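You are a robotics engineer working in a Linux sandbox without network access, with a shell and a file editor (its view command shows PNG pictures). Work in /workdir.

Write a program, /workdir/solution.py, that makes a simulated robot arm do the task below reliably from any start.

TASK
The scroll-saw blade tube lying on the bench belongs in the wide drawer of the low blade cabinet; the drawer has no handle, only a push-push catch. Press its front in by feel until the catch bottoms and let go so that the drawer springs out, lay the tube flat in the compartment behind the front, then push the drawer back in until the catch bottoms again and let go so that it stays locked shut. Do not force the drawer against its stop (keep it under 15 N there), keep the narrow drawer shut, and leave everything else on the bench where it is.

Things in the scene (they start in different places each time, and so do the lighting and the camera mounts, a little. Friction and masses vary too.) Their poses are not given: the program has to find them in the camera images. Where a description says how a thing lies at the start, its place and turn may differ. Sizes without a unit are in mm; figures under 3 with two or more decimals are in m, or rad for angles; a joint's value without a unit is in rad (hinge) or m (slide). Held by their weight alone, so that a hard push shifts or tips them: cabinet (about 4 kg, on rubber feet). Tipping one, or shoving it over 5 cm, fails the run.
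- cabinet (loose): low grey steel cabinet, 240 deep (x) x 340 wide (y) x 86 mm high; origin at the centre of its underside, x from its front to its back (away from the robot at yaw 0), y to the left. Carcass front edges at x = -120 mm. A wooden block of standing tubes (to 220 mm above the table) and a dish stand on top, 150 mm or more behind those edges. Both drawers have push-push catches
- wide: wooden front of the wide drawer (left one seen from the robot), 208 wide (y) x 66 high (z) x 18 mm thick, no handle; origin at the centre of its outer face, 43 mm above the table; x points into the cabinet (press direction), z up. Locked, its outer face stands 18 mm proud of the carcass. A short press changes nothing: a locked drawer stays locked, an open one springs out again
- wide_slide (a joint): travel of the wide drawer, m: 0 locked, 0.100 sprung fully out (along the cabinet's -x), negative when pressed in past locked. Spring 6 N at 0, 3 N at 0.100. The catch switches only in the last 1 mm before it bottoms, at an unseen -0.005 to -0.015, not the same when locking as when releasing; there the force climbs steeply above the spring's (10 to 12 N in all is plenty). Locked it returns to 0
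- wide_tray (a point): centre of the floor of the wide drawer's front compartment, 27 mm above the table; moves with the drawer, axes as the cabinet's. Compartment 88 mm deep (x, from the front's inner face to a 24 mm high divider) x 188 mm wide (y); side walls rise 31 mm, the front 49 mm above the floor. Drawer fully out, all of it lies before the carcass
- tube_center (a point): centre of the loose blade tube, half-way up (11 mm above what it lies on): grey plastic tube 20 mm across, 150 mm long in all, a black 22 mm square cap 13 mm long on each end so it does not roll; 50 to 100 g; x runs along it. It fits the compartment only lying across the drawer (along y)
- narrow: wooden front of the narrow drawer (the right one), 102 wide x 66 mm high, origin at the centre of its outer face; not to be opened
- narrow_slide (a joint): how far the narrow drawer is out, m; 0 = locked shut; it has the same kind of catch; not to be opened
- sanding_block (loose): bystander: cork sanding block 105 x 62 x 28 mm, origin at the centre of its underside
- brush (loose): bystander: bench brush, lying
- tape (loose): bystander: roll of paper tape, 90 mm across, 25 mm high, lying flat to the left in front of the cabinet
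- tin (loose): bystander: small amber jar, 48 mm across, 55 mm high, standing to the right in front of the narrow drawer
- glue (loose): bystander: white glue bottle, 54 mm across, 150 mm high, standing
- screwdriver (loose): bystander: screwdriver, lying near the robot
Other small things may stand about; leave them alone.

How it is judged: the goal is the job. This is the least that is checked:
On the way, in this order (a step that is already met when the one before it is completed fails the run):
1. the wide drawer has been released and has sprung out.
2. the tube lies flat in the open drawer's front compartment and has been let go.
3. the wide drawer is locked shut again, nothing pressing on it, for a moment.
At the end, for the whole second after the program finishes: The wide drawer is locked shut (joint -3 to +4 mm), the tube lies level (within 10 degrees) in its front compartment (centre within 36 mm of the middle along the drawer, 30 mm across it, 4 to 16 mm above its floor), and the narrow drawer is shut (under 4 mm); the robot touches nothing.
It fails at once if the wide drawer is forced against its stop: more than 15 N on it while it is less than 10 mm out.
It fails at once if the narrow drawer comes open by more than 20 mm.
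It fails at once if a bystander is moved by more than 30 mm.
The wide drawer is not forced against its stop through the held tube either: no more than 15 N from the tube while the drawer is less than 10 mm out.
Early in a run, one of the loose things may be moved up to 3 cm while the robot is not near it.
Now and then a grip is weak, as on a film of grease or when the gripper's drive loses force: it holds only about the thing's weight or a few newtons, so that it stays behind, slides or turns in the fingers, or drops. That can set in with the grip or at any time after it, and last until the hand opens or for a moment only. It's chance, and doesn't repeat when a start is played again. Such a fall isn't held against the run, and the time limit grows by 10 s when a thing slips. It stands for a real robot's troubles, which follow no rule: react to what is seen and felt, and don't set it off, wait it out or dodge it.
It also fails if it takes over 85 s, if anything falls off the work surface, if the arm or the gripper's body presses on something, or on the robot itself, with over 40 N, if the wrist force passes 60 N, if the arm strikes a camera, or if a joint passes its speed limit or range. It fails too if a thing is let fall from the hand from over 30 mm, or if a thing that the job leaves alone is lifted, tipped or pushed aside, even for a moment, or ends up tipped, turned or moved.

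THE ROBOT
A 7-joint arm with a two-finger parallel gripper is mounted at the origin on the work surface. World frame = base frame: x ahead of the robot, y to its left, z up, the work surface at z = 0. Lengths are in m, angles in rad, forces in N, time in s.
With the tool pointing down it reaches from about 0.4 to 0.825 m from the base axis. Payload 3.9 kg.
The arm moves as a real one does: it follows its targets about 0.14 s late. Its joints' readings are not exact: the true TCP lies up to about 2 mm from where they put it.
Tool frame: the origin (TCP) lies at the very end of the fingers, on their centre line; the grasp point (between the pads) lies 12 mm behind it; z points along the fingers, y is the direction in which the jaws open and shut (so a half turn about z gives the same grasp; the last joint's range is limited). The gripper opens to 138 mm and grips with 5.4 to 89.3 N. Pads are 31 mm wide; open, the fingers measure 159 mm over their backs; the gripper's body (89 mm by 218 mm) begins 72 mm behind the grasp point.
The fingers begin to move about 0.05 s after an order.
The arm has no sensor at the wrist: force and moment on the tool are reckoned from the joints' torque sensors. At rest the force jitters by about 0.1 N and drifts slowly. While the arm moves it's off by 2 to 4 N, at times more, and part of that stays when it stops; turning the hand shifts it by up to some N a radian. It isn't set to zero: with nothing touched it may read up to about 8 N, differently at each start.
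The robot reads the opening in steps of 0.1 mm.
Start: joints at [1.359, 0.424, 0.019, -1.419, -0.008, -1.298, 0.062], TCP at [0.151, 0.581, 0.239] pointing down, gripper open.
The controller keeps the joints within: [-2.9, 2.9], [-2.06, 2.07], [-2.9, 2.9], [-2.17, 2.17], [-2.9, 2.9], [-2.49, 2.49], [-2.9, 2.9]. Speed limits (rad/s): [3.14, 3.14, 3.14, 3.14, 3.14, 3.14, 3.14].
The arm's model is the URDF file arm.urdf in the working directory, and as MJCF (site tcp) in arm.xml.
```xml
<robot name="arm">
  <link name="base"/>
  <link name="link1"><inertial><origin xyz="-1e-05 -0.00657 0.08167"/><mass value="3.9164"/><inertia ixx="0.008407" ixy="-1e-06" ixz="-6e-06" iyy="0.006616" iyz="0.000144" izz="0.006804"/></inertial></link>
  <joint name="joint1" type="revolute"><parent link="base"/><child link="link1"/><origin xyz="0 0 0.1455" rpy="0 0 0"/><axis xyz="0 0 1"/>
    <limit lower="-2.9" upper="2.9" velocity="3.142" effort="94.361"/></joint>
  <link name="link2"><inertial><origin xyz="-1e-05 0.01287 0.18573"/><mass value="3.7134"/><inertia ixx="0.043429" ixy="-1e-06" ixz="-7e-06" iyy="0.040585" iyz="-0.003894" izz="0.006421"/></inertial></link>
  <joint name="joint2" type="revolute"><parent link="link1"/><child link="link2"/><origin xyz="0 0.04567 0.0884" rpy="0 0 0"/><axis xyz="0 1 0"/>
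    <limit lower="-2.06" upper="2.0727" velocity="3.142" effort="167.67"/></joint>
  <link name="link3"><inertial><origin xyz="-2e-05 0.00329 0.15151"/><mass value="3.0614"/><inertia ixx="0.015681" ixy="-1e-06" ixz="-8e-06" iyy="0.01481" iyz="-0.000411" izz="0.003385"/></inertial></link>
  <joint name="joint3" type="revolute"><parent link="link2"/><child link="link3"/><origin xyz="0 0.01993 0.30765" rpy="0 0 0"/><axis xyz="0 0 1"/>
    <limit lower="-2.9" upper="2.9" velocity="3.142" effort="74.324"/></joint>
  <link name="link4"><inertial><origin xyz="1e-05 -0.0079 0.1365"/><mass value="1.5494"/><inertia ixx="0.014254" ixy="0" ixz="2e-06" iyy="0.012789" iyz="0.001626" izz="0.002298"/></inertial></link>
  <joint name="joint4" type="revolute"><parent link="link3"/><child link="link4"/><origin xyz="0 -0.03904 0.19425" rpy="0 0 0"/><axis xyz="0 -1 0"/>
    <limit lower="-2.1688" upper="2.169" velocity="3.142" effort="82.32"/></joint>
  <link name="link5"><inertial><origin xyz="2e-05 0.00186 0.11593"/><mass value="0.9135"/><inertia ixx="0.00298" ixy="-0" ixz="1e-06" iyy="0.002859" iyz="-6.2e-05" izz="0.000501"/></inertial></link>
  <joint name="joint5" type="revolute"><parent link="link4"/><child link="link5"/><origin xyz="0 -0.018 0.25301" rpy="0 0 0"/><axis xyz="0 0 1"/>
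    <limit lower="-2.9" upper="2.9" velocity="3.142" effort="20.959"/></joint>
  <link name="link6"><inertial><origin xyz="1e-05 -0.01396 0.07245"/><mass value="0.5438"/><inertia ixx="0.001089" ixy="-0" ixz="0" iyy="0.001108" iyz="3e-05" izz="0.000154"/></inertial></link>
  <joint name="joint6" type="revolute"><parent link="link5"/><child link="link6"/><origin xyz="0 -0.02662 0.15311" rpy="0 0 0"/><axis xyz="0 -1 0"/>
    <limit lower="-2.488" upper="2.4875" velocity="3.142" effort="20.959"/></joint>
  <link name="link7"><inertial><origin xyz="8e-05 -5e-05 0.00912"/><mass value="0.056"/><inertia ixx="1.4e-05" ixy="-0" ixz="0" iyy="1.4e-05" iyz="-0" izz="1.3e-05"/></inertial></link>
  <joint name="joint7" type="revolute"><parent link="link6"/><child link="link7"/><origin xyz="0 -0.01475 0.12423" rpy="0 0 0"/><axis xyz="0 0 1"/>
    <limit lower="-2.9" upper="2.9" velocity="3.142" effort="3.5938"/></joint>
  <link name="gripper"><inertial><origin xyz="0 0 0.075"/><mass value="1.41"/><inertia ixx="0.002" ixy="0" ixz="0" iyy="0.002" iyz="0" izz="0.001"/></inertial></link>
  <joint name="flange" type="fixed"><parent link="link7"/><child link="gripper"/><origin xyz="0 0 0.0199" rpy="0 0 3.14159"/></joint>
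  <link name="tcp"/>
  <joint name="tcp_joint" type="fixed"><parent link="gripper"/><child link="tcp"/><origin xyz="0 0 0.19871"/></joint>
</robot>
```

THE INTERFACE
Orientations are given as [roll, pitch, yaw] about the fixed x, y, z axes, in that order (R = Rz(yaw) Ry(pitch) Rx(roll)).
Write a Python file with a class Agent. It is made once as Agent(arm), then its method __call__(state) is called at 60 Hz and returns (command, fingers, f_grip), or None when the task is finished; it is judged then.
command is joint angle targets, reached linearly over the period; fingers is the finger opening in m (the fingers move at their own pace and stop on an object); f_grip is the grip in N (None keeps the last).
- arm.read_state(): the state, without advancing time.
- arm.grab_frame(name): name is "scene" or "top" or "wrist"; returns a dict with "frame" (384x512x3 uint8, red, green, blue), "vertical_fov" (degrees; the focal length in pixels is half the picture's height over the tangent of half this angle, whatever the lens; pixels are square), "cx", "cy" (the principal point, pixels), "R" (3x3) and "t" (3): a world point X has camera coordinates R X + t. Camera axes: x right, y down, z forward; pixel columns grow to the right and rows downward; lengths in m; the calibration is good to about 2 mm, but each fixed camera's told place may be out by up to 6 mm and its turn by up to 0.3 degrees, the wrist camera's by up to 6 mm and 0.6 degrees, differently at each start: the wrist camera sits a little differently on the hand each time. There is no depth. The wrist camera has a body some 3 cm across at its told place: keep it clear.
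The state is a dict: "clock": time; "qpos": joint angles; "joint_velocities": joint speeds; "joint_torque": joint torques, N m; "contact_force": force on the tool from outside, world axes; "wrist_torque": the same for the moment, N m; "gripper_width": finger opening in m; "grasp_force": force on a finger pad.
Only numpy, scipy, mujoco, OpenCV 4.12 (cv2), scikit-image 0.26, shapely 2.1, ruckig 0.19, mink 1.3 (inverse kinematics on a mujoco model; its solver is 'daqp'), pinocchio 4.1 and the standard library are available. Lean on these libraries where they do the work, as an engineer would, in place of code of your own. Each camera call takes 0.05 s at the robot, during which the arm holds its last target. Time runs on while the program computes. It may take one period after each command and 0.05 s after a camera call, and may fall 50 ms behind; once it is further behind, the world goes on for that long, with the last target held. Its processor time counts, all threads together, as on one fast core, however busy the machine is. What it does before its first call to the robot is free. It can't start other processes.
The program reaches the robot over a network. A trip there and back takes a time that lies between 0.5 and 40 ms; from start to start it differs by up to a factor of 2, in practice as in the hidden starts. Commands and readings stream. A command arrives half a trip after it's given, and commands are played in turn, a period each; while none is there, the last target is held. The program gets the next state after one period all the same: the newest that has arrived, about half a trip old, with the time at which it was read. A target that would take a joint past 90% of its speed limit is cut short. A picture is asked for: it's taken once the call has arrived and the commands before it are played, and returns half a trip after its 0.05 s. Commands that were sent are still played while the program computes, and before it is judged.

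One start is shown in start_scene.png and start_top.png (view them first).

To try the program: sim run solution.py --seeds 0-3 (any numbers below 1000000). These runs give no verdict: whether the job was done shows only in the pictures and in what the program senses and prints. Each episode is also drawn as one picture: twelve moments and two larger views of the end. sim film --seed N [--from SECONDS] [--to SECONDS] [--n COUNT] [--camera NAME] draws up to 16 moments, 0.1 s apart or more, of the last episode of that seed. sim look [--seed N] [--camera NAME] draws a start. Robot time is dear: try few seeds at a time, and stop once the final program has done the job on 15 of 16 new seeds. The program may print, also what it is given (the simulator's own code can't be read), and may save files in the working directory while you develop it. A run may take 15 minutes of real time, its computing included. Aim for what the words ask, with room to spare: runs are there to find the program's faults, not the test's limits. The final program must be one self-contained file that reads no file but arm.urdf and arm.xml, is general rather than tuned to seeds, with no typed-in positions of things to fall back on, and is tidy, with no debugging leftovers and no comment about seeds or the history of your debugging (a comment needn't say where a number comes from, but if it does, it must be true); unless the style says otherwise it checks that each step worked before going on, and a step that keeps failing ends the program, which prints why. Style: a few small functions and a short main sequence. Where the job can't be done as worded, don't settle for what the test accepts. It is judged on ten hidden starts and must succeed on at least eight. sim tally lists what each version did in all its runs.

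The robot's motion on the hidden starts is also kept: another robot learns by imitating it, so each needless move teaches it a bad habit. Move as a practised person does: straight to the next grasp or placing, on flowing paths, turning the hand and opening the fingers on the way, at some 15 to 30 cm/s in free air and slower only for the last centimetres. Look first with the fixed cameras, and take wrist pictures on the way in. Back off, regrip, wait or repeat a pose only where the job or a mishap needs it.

```bash
cd /workdir; ls -la; cat arm.xml; sim --help; nproc
```

View /workdir/start_scene.png

View /workdir/start_top.png

```text
total 528
drwxr-xr-x  3 agent agent   4096 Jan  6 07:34 .
drwxr-xr-x 23 root  root    4096 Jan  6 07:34 ..
-rw-r--r--  1 agent agent   3475 Jan  1  1970 arm.urdf
-rw-r--r--  1 agent agent   2416 Jan  1  1970 arm.xml
drwxr-xr-x  2 agent agent   4096 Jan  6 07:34 pics
-rw-r--r--  1 agent agent 253015 Jan  1  1970 start_scene.png
-rw-r--r--  1 agent agent 265305 Jan  1  1970 start_top.png
<mujoco model="arm">
  <compiler angle="radian" eulerseq="XYZ"/>
  <worldbody>
    <body name="link1" pos="0 0 0.1455" euler="0 0 0">
      <joint name="joint1" axis="0 0 1" range="-2.9 2.9" armature="0.532"/>
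      <inertial pos="-1e-05 -0.00657 0.08167" mass="3.9164" fullinertia="0.008407 0.006616 0.006804 -1e-06 -6e-06 0.000144"/>
      <body name="link2" pos="0 0.04567 0.0884" euler="0 0 0">
        <joint name="joint2" axis="0 1 0" range="-2.06 2.0727" armature="0.952"/>
        <inertial pos="-1e-05 0.01287 0.18573" mass="3.7134" fullinertia="0.043429 0.040585 0.006421 -1e-06 -7e-06 -0.003894"/>
        <body name="link3" pos="0 0.01993 0.30765" euler="0 0 0">
          <joint name="joint3" axis="0 0 1" range="-2.9 2.9" armature="0.232"/>
          <inertial pos="-2e-05 0.00329 0.15151" mass="3.0614" fullinertia="0.015681 0.01481 0.003385 -1e-06 -8e-06 -0.000411"/>
          <body name="link4" pos="0 -0.03904 0.19425" euler="0 0 0">
            <joint name="joint4" axis="0 -1 0" range="-2.1688 2.169" armature="0.246"/>
            <inertial pos="1e-05 -0.0079 0.1365" mass="1.5494" fullinertia="0.014254 0.012789 0.002298 0 2e-06 0.001626"/>
            <body name="link5" pos="0 -0.018 0.25301" euler="0 0 0">
              <joint name="joint5" axis="0 0 1" range="-2.9 2.9" armature="0.0391"/>
              <inertial pos="2e-05 0.00186 0.11593" mass="0.9135" fullinertia="0.00298 0.002859 0.000501 -0 1e-06 -6.2e-05"/>
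              <body name="link6" pos="0 -0.02662 0.15311" euler="0 0 0">
                <joint name="joint6" axis="0 -1 0" range="-2.488 2.4875" armature="0.0385"/>
                <inertial pos="1e-05 -0.01396 0.07245" mass="0.5438" fullinertia="0.001089 0.001108 0.000154 -0 0 3e-05"/>
                <body name="link7" pos="0 -0.01475 0.12423" euler="0 0 0">
                  <joint name="joint7" axis="0 0 1" range="-2.9 2.9" armature="0.00528"/>
                  <inertial pos="8e-05 -5e-05 0.00912" mass="0.056" fullinertia="1.4e-05 1.4e-05 1.3e-05 -0 0 -0"/>
                  <body name="gripper" pos="0 0 0.0199" euler="0 0 3.14159">
                    <inertial pos="0 0 0.075" mass="1.41" diaginertia="0.002 0.002 0.001"/>
                    <site name="tcp" pos="0 0 0.19871"/>
                  </body>
                </body>
              </body>
            </body>
          </body>
        </body>
      </body>
    </body>
  </worldbody>
</mujoco>usage: sim [-h] {run,look,film,tally} ...

positional arguments:
  {run,look,film,tally}

options:
  -h, --help            show this help message and exit
4
```

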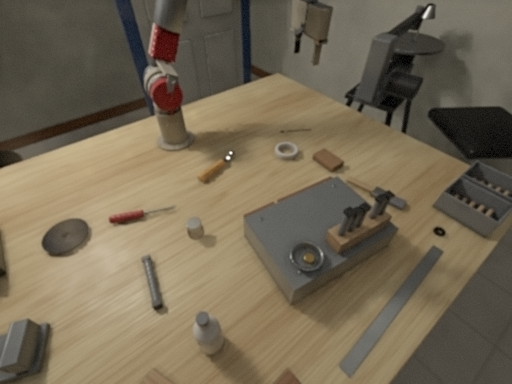

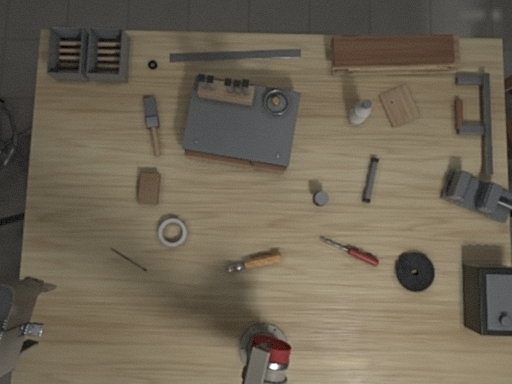

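```bash
cd /workdir; for c in run look film tally; do sim $c --help; done; sim look --seed 1; sim look --seed 2 --camera wrist; ls pics; python -c "import sys; print(sys.version)"; python -c "import matplotlib; print('mpl')"
```

```text
usage: sim run [-h] [--seeds SEEDS] [--film] program

positional arguments:
  program

options:
  -h, --help     show this help message and exit
  --seeds SEEDS
  --film
usage: sim look [-h] [--seed SEED] [--camera CAMERA]

options:
  -h, --help       show this help message and exit
  --seed SEED
  --camera CAMERA
usage: sim film [-h] [--seed SEED] [--from START] [--to STOP] [--n N]
                [--camera CAMERA]

options:
  -h, --help       show this help message and exit
  --seed SEED
  --from START
  --to STOP
  --n N
  --camera CAMERA
usage: sim tally [-h] [program]

positional arguments:
  program

options:
  -h, --help  show this help message and exit
picture: /workdir/pics/look_1.png
picture: /workdir/pics/look_2.png
look_1.png
look_2.png
3.13.15 (main, Aug  5 2026, 12:25:43) [GCC 15.3.0]
Traceback (most recent call last):
  File "<string>", line 1, in <module>
    import matplotlib; print('mpl')
    ^^^^^^^^^^^^^^^^^
ModuleNotFoundError: No module named 'matplotlib'
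```

View /workdir/pics/look_1.png

View /workdir/pics/look_2.png

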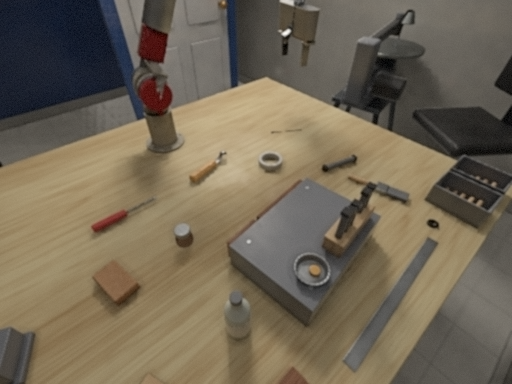

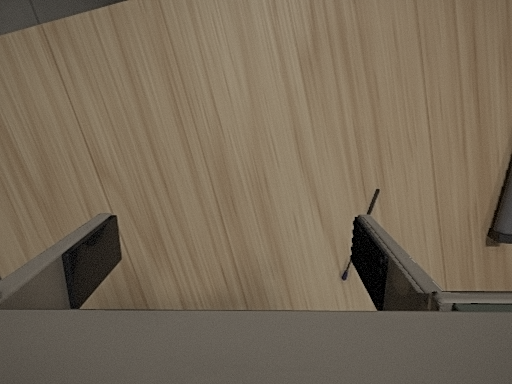

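```bash
cd /workdir; mkdir -p data; cat > probe.py <<'E'
import pickle, os, glob, numpy as np
class Agent:
    def __init__(s, arm):
        s.arm=arm
    def __call__(s, st):
        d={n:s.arm.grab_frame(n) for n in ("scene","top","wrist")}
        d['state']=st
        import time
        pickle.dump(d,open(f'/workdir/data/p{time.time_ns()}.pkl','wb'))
        print(st, {n:{k:v for k,v in d[n].items() if k!='frame'} for n in ("scene","top","wrist")})
        return None
E
time sim run probe.py --seeds 0-1; ls data pics
```

```text
seed 0: ran (1.47 s)
  peaks (forces smoothed over 0.04 s; joint_speed as a share of its limit): {'wrist_N': 0.05, 'joint_speed': 0.0}
  printed:
    {'clock': 0.0, 'qpos': array([ 1.35890238,  0.42434287,  0.02599273, -1.41977155, -0.00511369,
           -1.29923402,  0.06353627]), 'joint_velocities': array([-1.27671760e-03, -1.28600411e-03, -1.30136226e-03,  1.45501488e-03,
            1.30241355e-04,  1.24635392e-03, -8.89650922e-05]), 'joint_torque': array([  1.29630019, -45.70668877,  -0.72684097,  20.03782809,
            -0.35650859,  -1.21706531,  -0.16953805]), 'contact_force': array([ 2.74904677,  3.29102861, -5.38536075]), 'wrist_torque': array([ 0.42647875, -0.69721129, -0.21014191]), 'grasp_force': 0.0, 'gripper_width': 0.137562} {'scene': {'vertical_fov': 70.93496180538327, 'cx': 253.87083525257535, 'cy': 192.91176477381669, 'R': array([[ 0.62943972,  0.77704524,  0.00251564],
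           [ 0.56670298, -0.45683371, -0.68567536],
           [-0.53165154,  0.43301693, -0.72790314]]), 't': array([-0.35116378, -0.23641663,  1.13933081])}, 'top': {'vertical_fov': 53.39212612220223, 'cx': 259.15105922483986, 'cy': 183.8463286655159, 'R': array([[-0.00733594, -0.99997148,  0.00179377],
           [-0.99303196,  0.00707402, -0.11763287],
           [ 0.11761682, -0.00264422, -0.99305553]]), 't': array([0.02810095, 0.52575599, 1.18517059])}, 'wrist': {'vertical_fov': 60.909858087960735, 'cx': 262.1440360887046, 'cy': 182.34660559594897, 'R': array([[ 0.96873714, -0.24802127, -0.00581385],
           [-0.23789533, -0.93532495,  0.26186456],
           [-0.07038582, -0.25229484, -0.96508712]]), 't': array([-0.01350496,  0.54511391,  0.57946396])}}
seed 1: ran (1.47 s)
  peaks (forces smoothed over 0.04 s; joint_speed as a share of its limit): {'wrist_N': 0.05, 'joint_speed': 0.0}
  printed:
    {'clock': 0.0, 'qpos': array([ 1.35890648,  0.42434663,  0.02598701, -1.41977563, -0.00511253,
           -1.29922317,  0.06352816]), 'joint_velocities': array([-0.00111682, -0.00087992,  0.0007848 ,  0.00240096,  0.0002675 ,
            0.00041637,  0.0002243 ]), 'joint_torque': array([  0.80239998, -42.42365258,  -0.68878249,  21.39276404,
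            -1.04895953,   0.75794916,  -0.15545178]), 'contact_force': array([-0.06042771, -4.55815817, -1.42702067]), 'wrist_torque': array([-0.21418032,  0.0515926 , -0.18473197]), 'grasp_force': 0.0, 'gripper_width': 0.137562} {'scene': {'vertical_fov': 70.93496180538327, 'cx': 253.87083525257535, 'cy': 192.91176477381669, 'R': array([[ 0.65400574,  0.75646657,  0.00590161],
           [ 0.52903801, -0.45177742, -0.7183425 ],
           [-0.54073587,  0.47292229, -0.69566459]]), 't': array([-0.36775831, -0.21557859,  1.12694207])}, 'top': {'vertical_fov': 53.39212612220223, 'cx': 259.15105922483986, 'cy': 183.8463286655159, 'R': array([[-2.03786176e-02, -9.99789653e-01, -2.31545857e-03],
           [-9.91894749e-01,  2.05081075e-02, -1.25396266e-01],
           [ 1.25417375e-01, -2.58711368e-04, -9.92104034e-01]]), 't': array([0.0481074 , 0.5188342 , 1.20478944])}, 'wrist': {'vertical_fov': 60.909858087960735, 'cx': 262.1440360887046, 'cy': 182.34660559594897, 'R': array([[ 0.96873714, -0.24802127, -0.00581385],
           [-0.23789533, -0.93532495,  0.26186456],
           [-0.07038582, -0.25229484, -0.96508712]]), 't': array([-0.01350393,  0.54511437,  0.57946261])}}
2 run
data:
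p1799220916223516039.pkl
p1799220917064724331.pkl

pics:
look_1.png
look_2.png

real	0m4.079s
user	0m0.025s
sys	0m0.004s
```

```bash
cd /workdir; sim run probe.py --seeds 2-15 >/dev/null; cat > lib0.py <<'E'
import pickle, glob, numpy as np, cv2
D=[pickle.load(open(f,'rb')) for f in sorted(glob.glob('/workdir/data/p*.pkl'))]
def save(n,im): cv2.imwrite('/workdir/pics/'+n+'.png',im[...,::-1] if im.ndim==3 else im)
def grid(ims,c):
    ims=list(ims)
    while len(ims)%c: ims.append(ims[0]*0)
    return np.vstack([np.hstack(ims[i:i+c]) for i in range(0,len(ims),c)])
E
python -c "
from lib0 import *
print(len(D))
save('tops',grid([d['top']['frame'] for d in D],4))
save('scenes',grid([d['scene']['frame'] for d in D],4))
for d in D:
  print([np.round(-d[n]['R'].T@d[n]['t'],3) for n in ('top','scene','wrist')], d['top']['vertical_fov'])
"
```

View /workdir/pics/tops.png

View /workdir/pics/scenes.png

```text
16
[array([0.365, 0.038, 1.26 ]), array([ 0.964, -0.352,  0.631]), array([0.184, 0.653, 0.416])] 53.39212612220223
[array([0.383, 0.028, 1.239]), array([ 0.961, -0.328,  0.668]), array([0.184, 0.653, 0.416])] 53.39212612220223
[array([0.376, 0.054, 1.267]), array([ 0.979, -0.321,  0.653]), array([0.184, 0.653, 0.416])] 53.39212612220223
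[array([0.376, 0.049, 1.25 ]), array([ 0.967, -0.341,  0.655]), array([0.184, 0.653, 0.416])] 53.39212612220223
[array([0.39 , 0.038, 1.266]), array([ 0.979, -0.338,  0.655]), array([0.184, 0.653, 0.416])] 53.39212612220223
[array([0.367, 0.025, 1.262]), array([ 0.976, -0.313,  0.655]), array([0.184, 0.653, 0.416])] 53.39212612220223
[array([0.403, 0.023, 1.253]), array([ 0.963, -0.336,  0.661]), array([0.184, 0.653, 0.416])] 53.39212612220223
[array([0.396, 0.046, 1.257]), array([ 0.993, -0.33 ,  0.629]), array([0.184, 0.653, 0.416])] 53.39212612220223
[array([0.376, 0.037, 1.264]), array([ 0.968, -0.321,  0.641]), array([0.184, 0.653, 0.416])] 53.39212612220223
[array([0.364, 0.029, 1.243]), array([ 0.953, -0.344,  0.63 ]), array([0.184, 0.653, 0.416])] 53.39212612220223
[array([0.402, 0.03 , 1.269]), array([ 0.964, -0.323,  0.652]), array([0.184, 0.653, 0.416])] 53.39212612220223
[array([0.4  , 0.035, 1.266]), array([ 0.986, -0.329,  0.657]), array([0.184, 0.653, 0.416])] 53.39212612220223
[array([0.384, 0.047, 1.252]), array([ 0.967, -0.323,  0.664]), array([0.184, 0.653, 0.416])] 53.39212612220223
[array([0.372, 0.03 , 1.27 ]), array([ 0.955, -0.312,  0.653]), array([0.184, 0.653, 0.416])] 53.39212612220223
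[array([0.397, 0.038, 1.257]), array([ 0.98 , -0.339,  0.647]), array([0.184, 0.653, 0.416])] 53.39212612220223
[array([0.373, 0.042, 1.265]), array([ 0.963, -0.353,  0.64 ]), array([0.184, 0.653, 0.416])] 53.39212612220223
```

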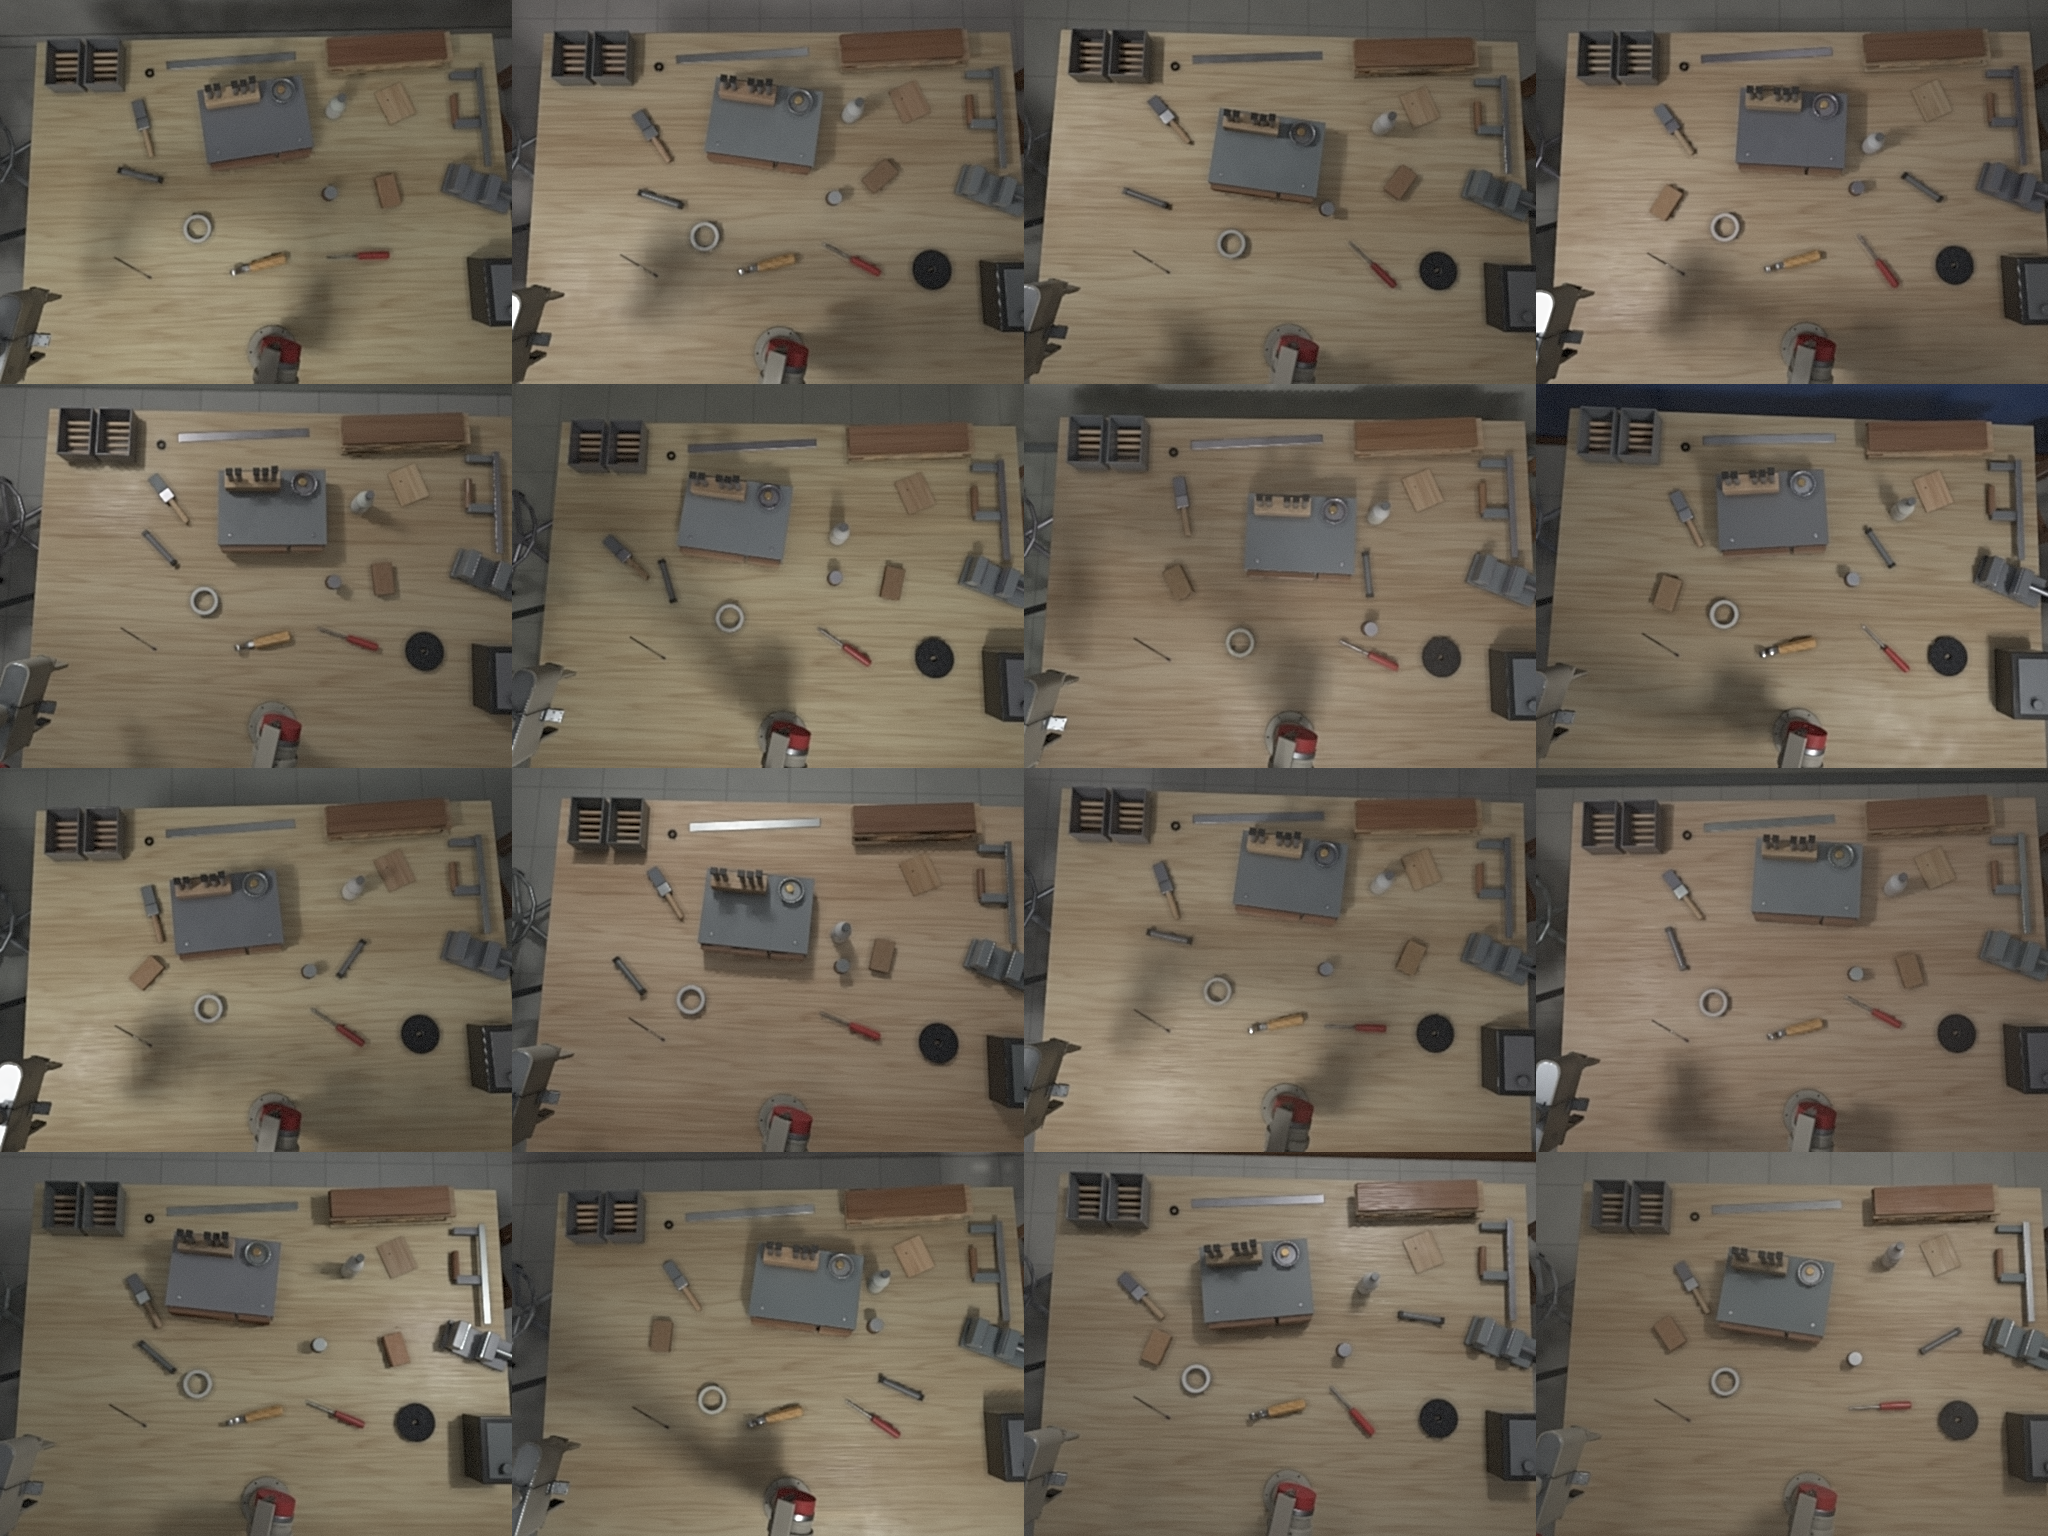

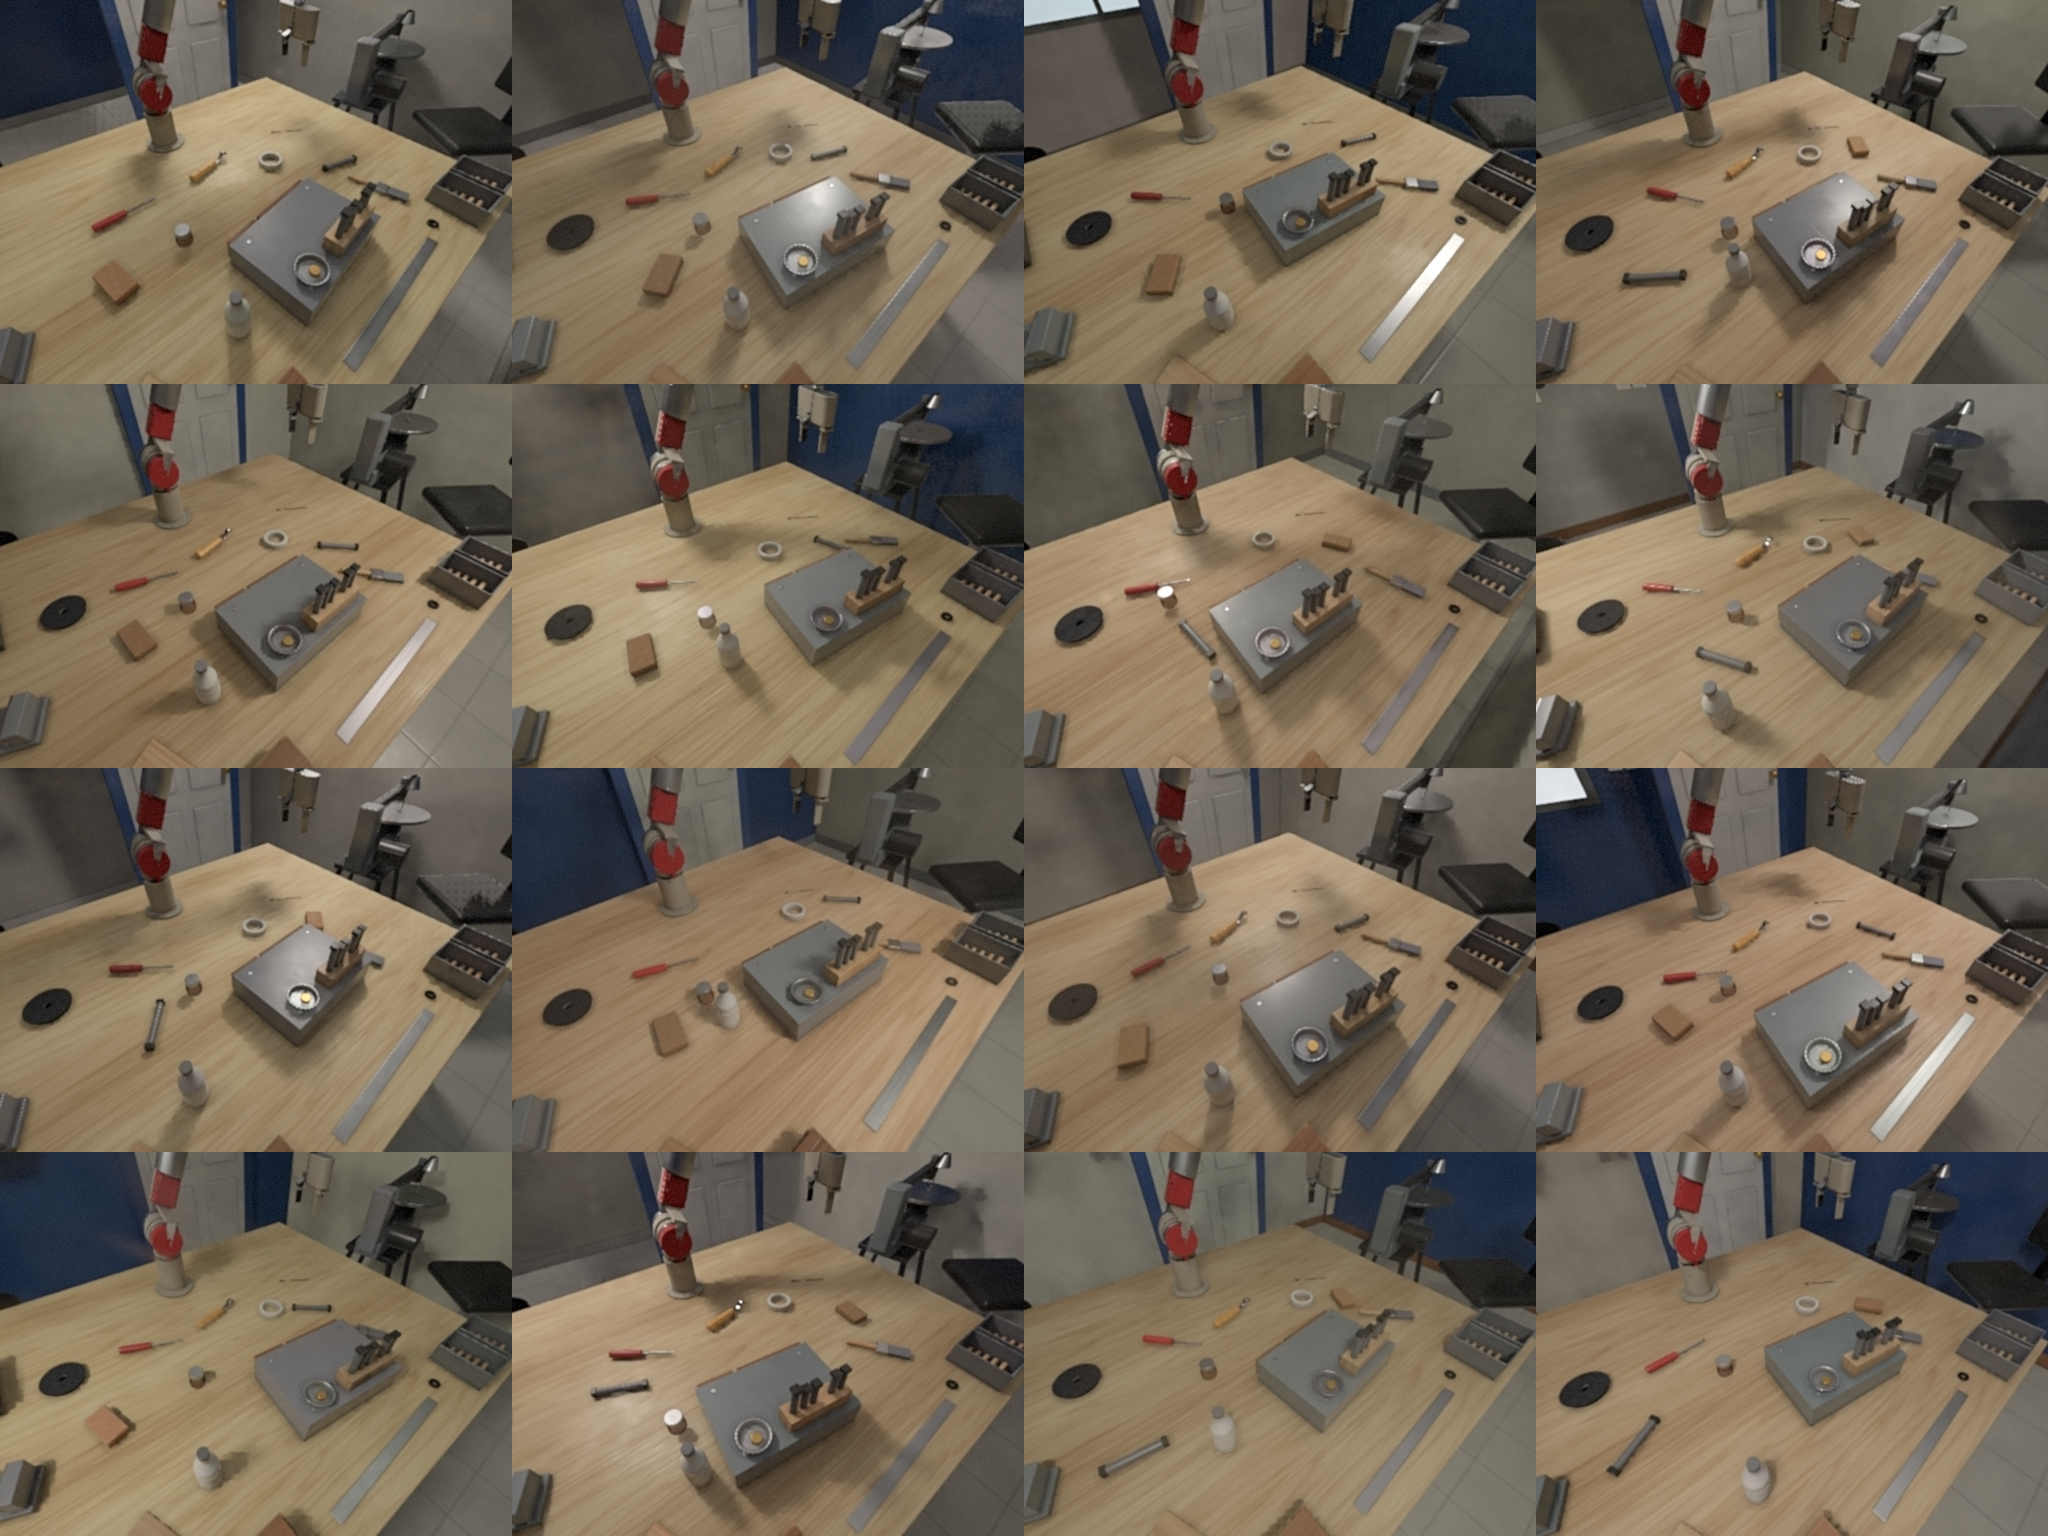

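```bash
cd /workdir; cat >> lib0.py <<'E'
def project(c,P):
    f=c['frame'].shape[0]/2/np.tan(np.radians(c['vertical_fov'])/2)
    X=P@c['R'].T+c['t']
    return X[...,:2]/X[...,2:]*f+[c['cx'],c['cy']]
def rect(c,z,x0,x1,y0,y1,s,img=None):
    xs=np.arange(x1,x0,-s); ys=np.arange(y1,y0,-s)
    X,Y=np.meshgrid(xs,ys,indexing='ij')
    uv=project(c,np.dstack([X,Y,X*0+z])).astype('f4')
    return cv2.remap(c['frame'] if img is None else img,uv,None,cv2.INTER_CUBIC)
def warm(im):
    im=im.astype('f4'); return (im[...,0]-im[...,2])/(im.sum(2)+15)
E
python -c "
from lib0 import *
o=[]
for d in [D[i] for i in (0,6,9,12)]:
  r=rect(d['top'],.086,.25,.95,-.55,.55,.0012)
  w=np.clip(warm(r)*1000+60,0,255).astype('u1')
  o+=[r,np.dstack([w]*3)]
save('a',grid(o,2))
"
```

View /workdir/pics/a.png

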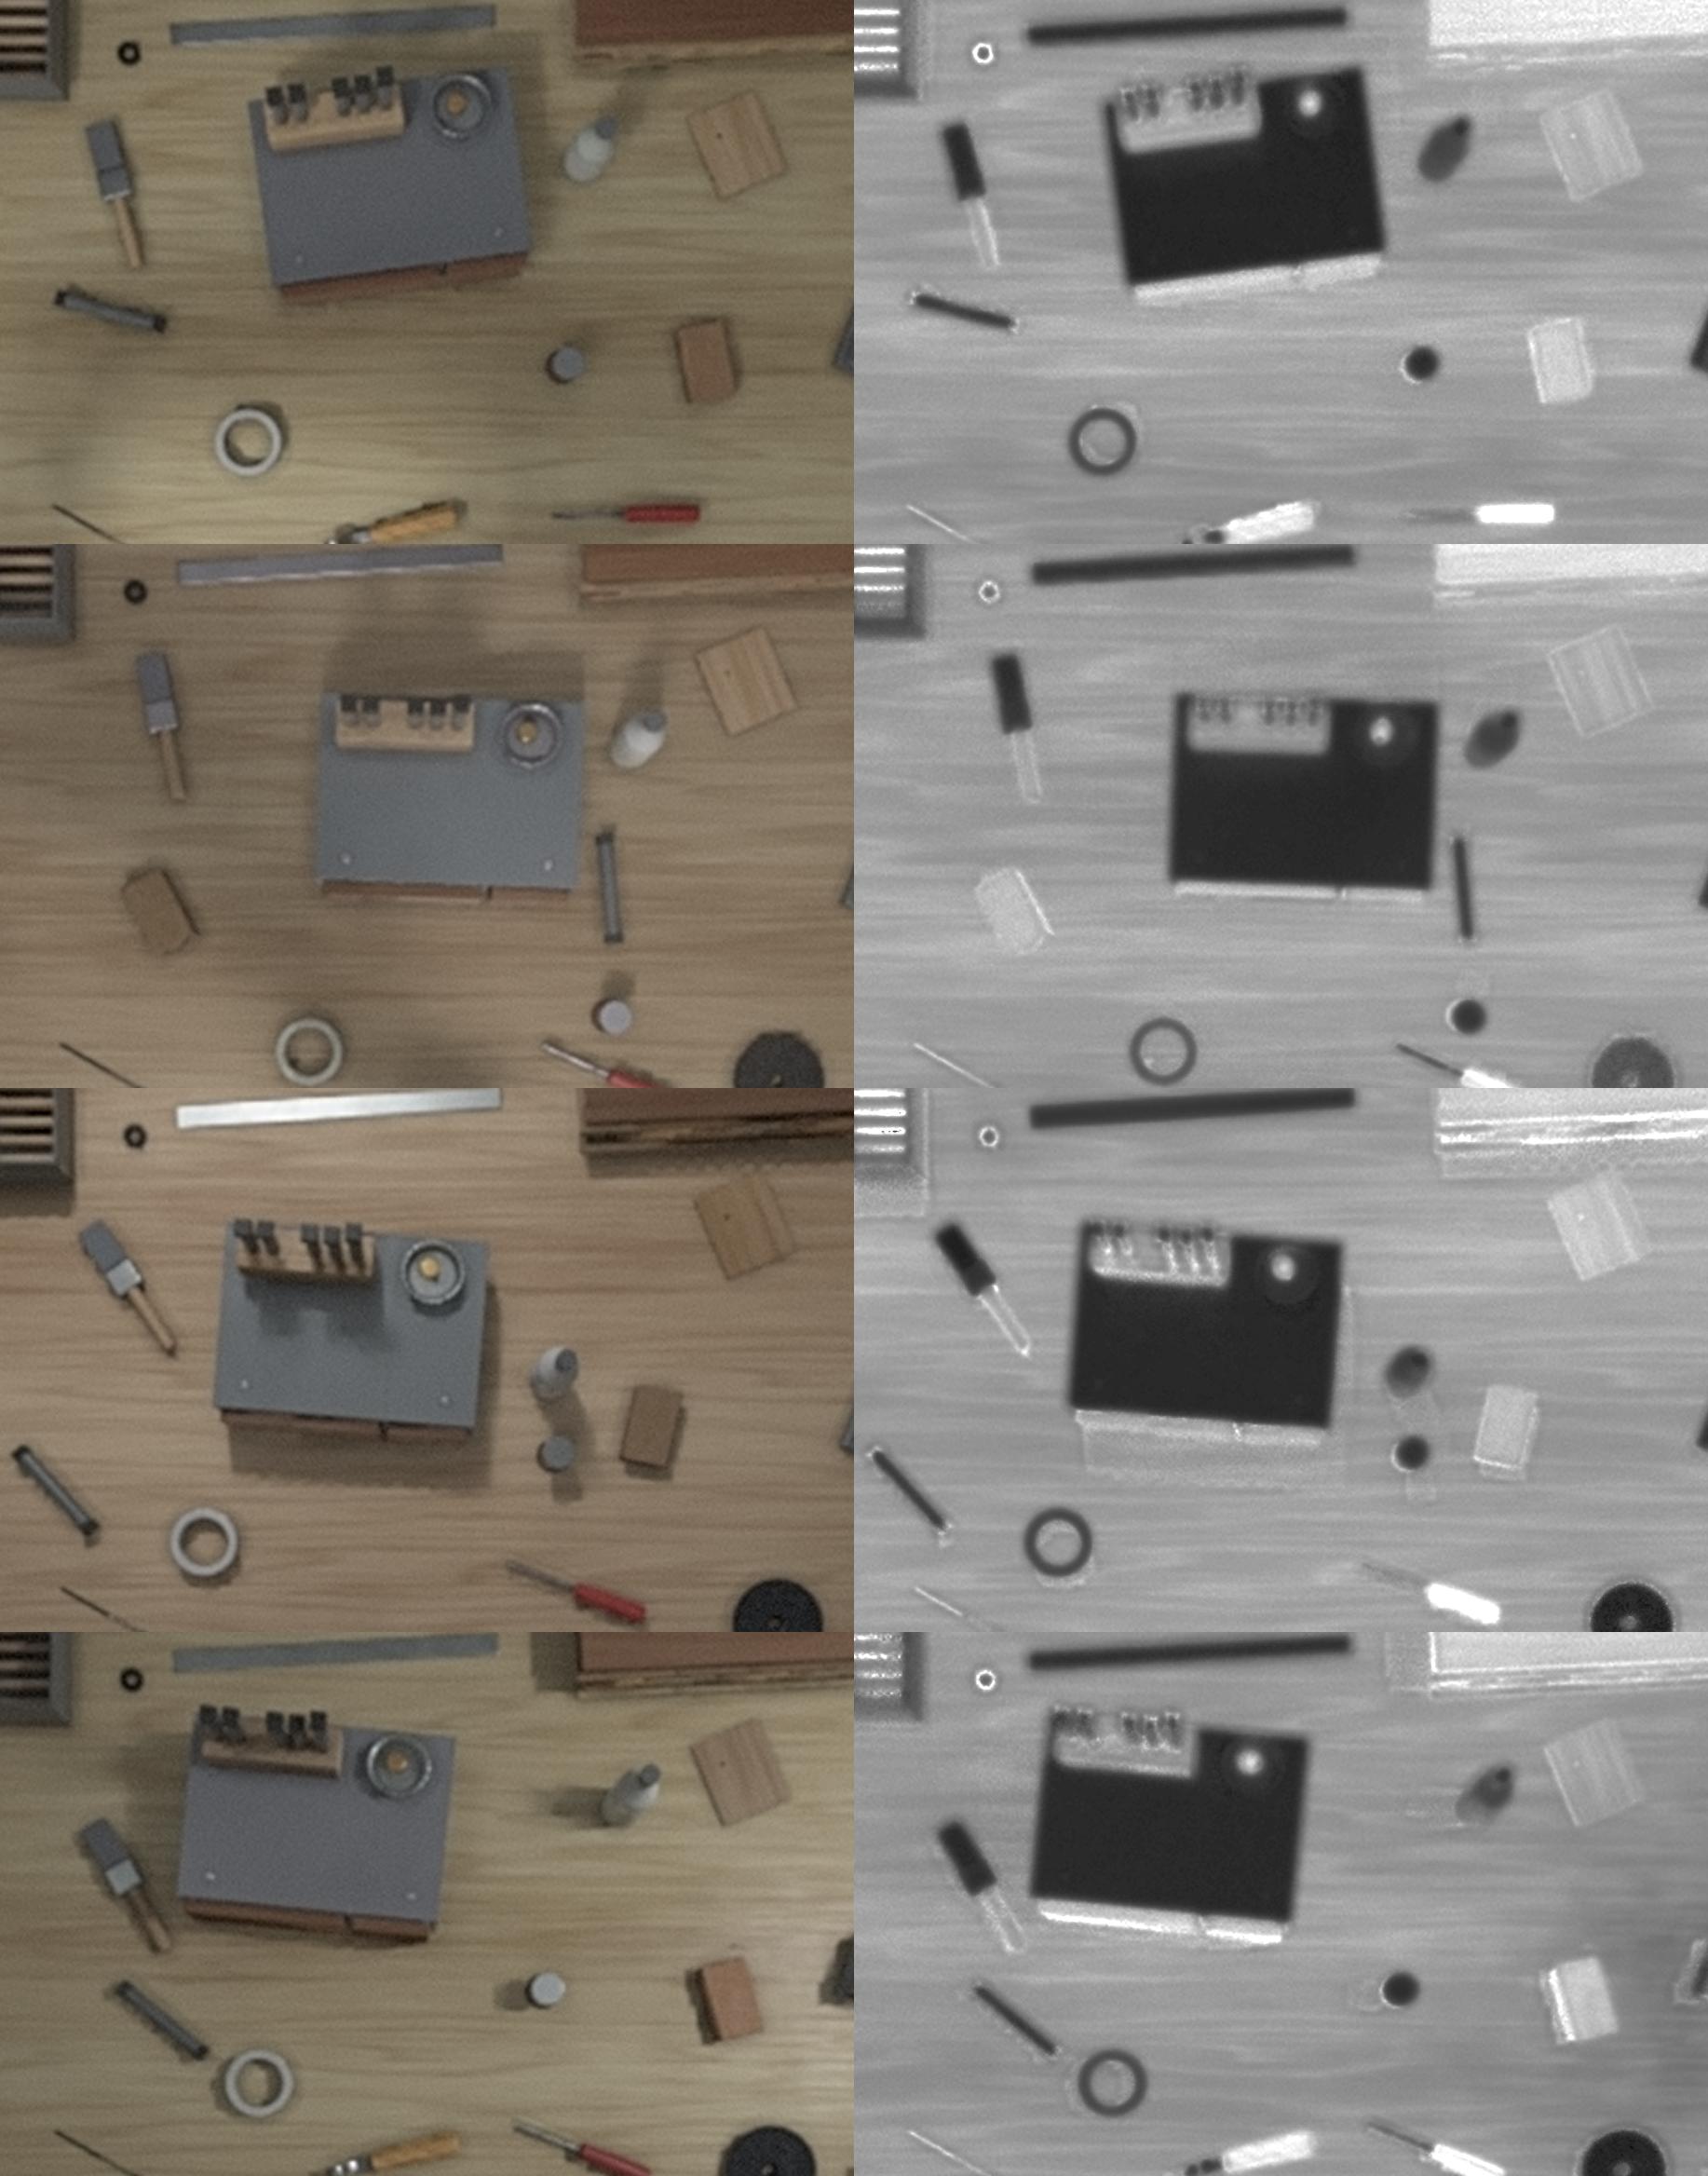

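```bash
cd /workdir; cat > t1.py <<'E'
from lib0 import *
import mujoco
m=mujoco.MjModel.from_xml_path('arm.xml'); d=mujoco.MjData(m)
d.qpos[:]=D[0]['state']['qpos']; mujoco.mj_forward(m,d)
R=d.site_xmat[0].reshape(3,3); p=d.site_xpos[0]; c=D[0]['wrist']
print(p,R.round(3)); print(R.T@(-c['R'].T@c['t']-p), (c['R']@R).round(3))
for dd in D:
    r=rect(dd['top'],.086,.25,.95,-.55,.55,.002)
    mk=cv2.morphologyEx((warm(r)<.06).astype('u1'),cv2.MORPH_OPEN,np.ones((25,25),'u1'))
    cs=max(cv2.findContours(mk,cv2.RETR_EXTERNAL,cv2.CHAIN_APPROX_NONE)[0],key=cv2.contourArea)
    (u,v),(w,h),a=cv2.minAreaRect(cs); print(round(.95-v*.002,3),round(.55-u*.002,3),round(w*2),round(h*2),round(a,1))
save('a',cv2.resize(np.hstack([D[i]['scene']['frame'][0:80,260:340] for i in (0,1,5,13)]),None,fx=5,fy=5,interpolation=cv2.INTER_CUBIC))
E
python t1.py
```

View /workdir/pics/a.png

```text
[0.14597116 0.58165982 0.23803211] [[ 0.248  0.969 -0.006]
 [ 0.969 -0.248 -0.001]
 [-0.002 -0.006 -1.   ]]
[ 0.07778686  0.01779383 -0.17863297] [[-0.     1.     0.   ]
 [-0.966 -0.    -0.26 ]
 [-0.26  -0.     0.966]]
0.724 0.048 244 347 82.8
0.715 0.045 349 244 7.1
0.621 0.078 351 245 6.6
0.68 0.037 349 240 1.3
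0.694 0.014 241 345 88.5
0.686 0.165 344 243 6.5
0.633 -0.029 346 244 1.8
0.7 0.094 247 348 85.4
0.66 0.133 243 345 85.6
0.644 0.098 345 243 4.2
0.746 0.008 348 244 5.4
0.757 0.0 349 245 3.6
0.711 0.144 348 243 5.0
0.674 -0.066 349 246 7.8
0.672 0.118 248 353 84.1
0.646 0.115 350 245 7.1
```

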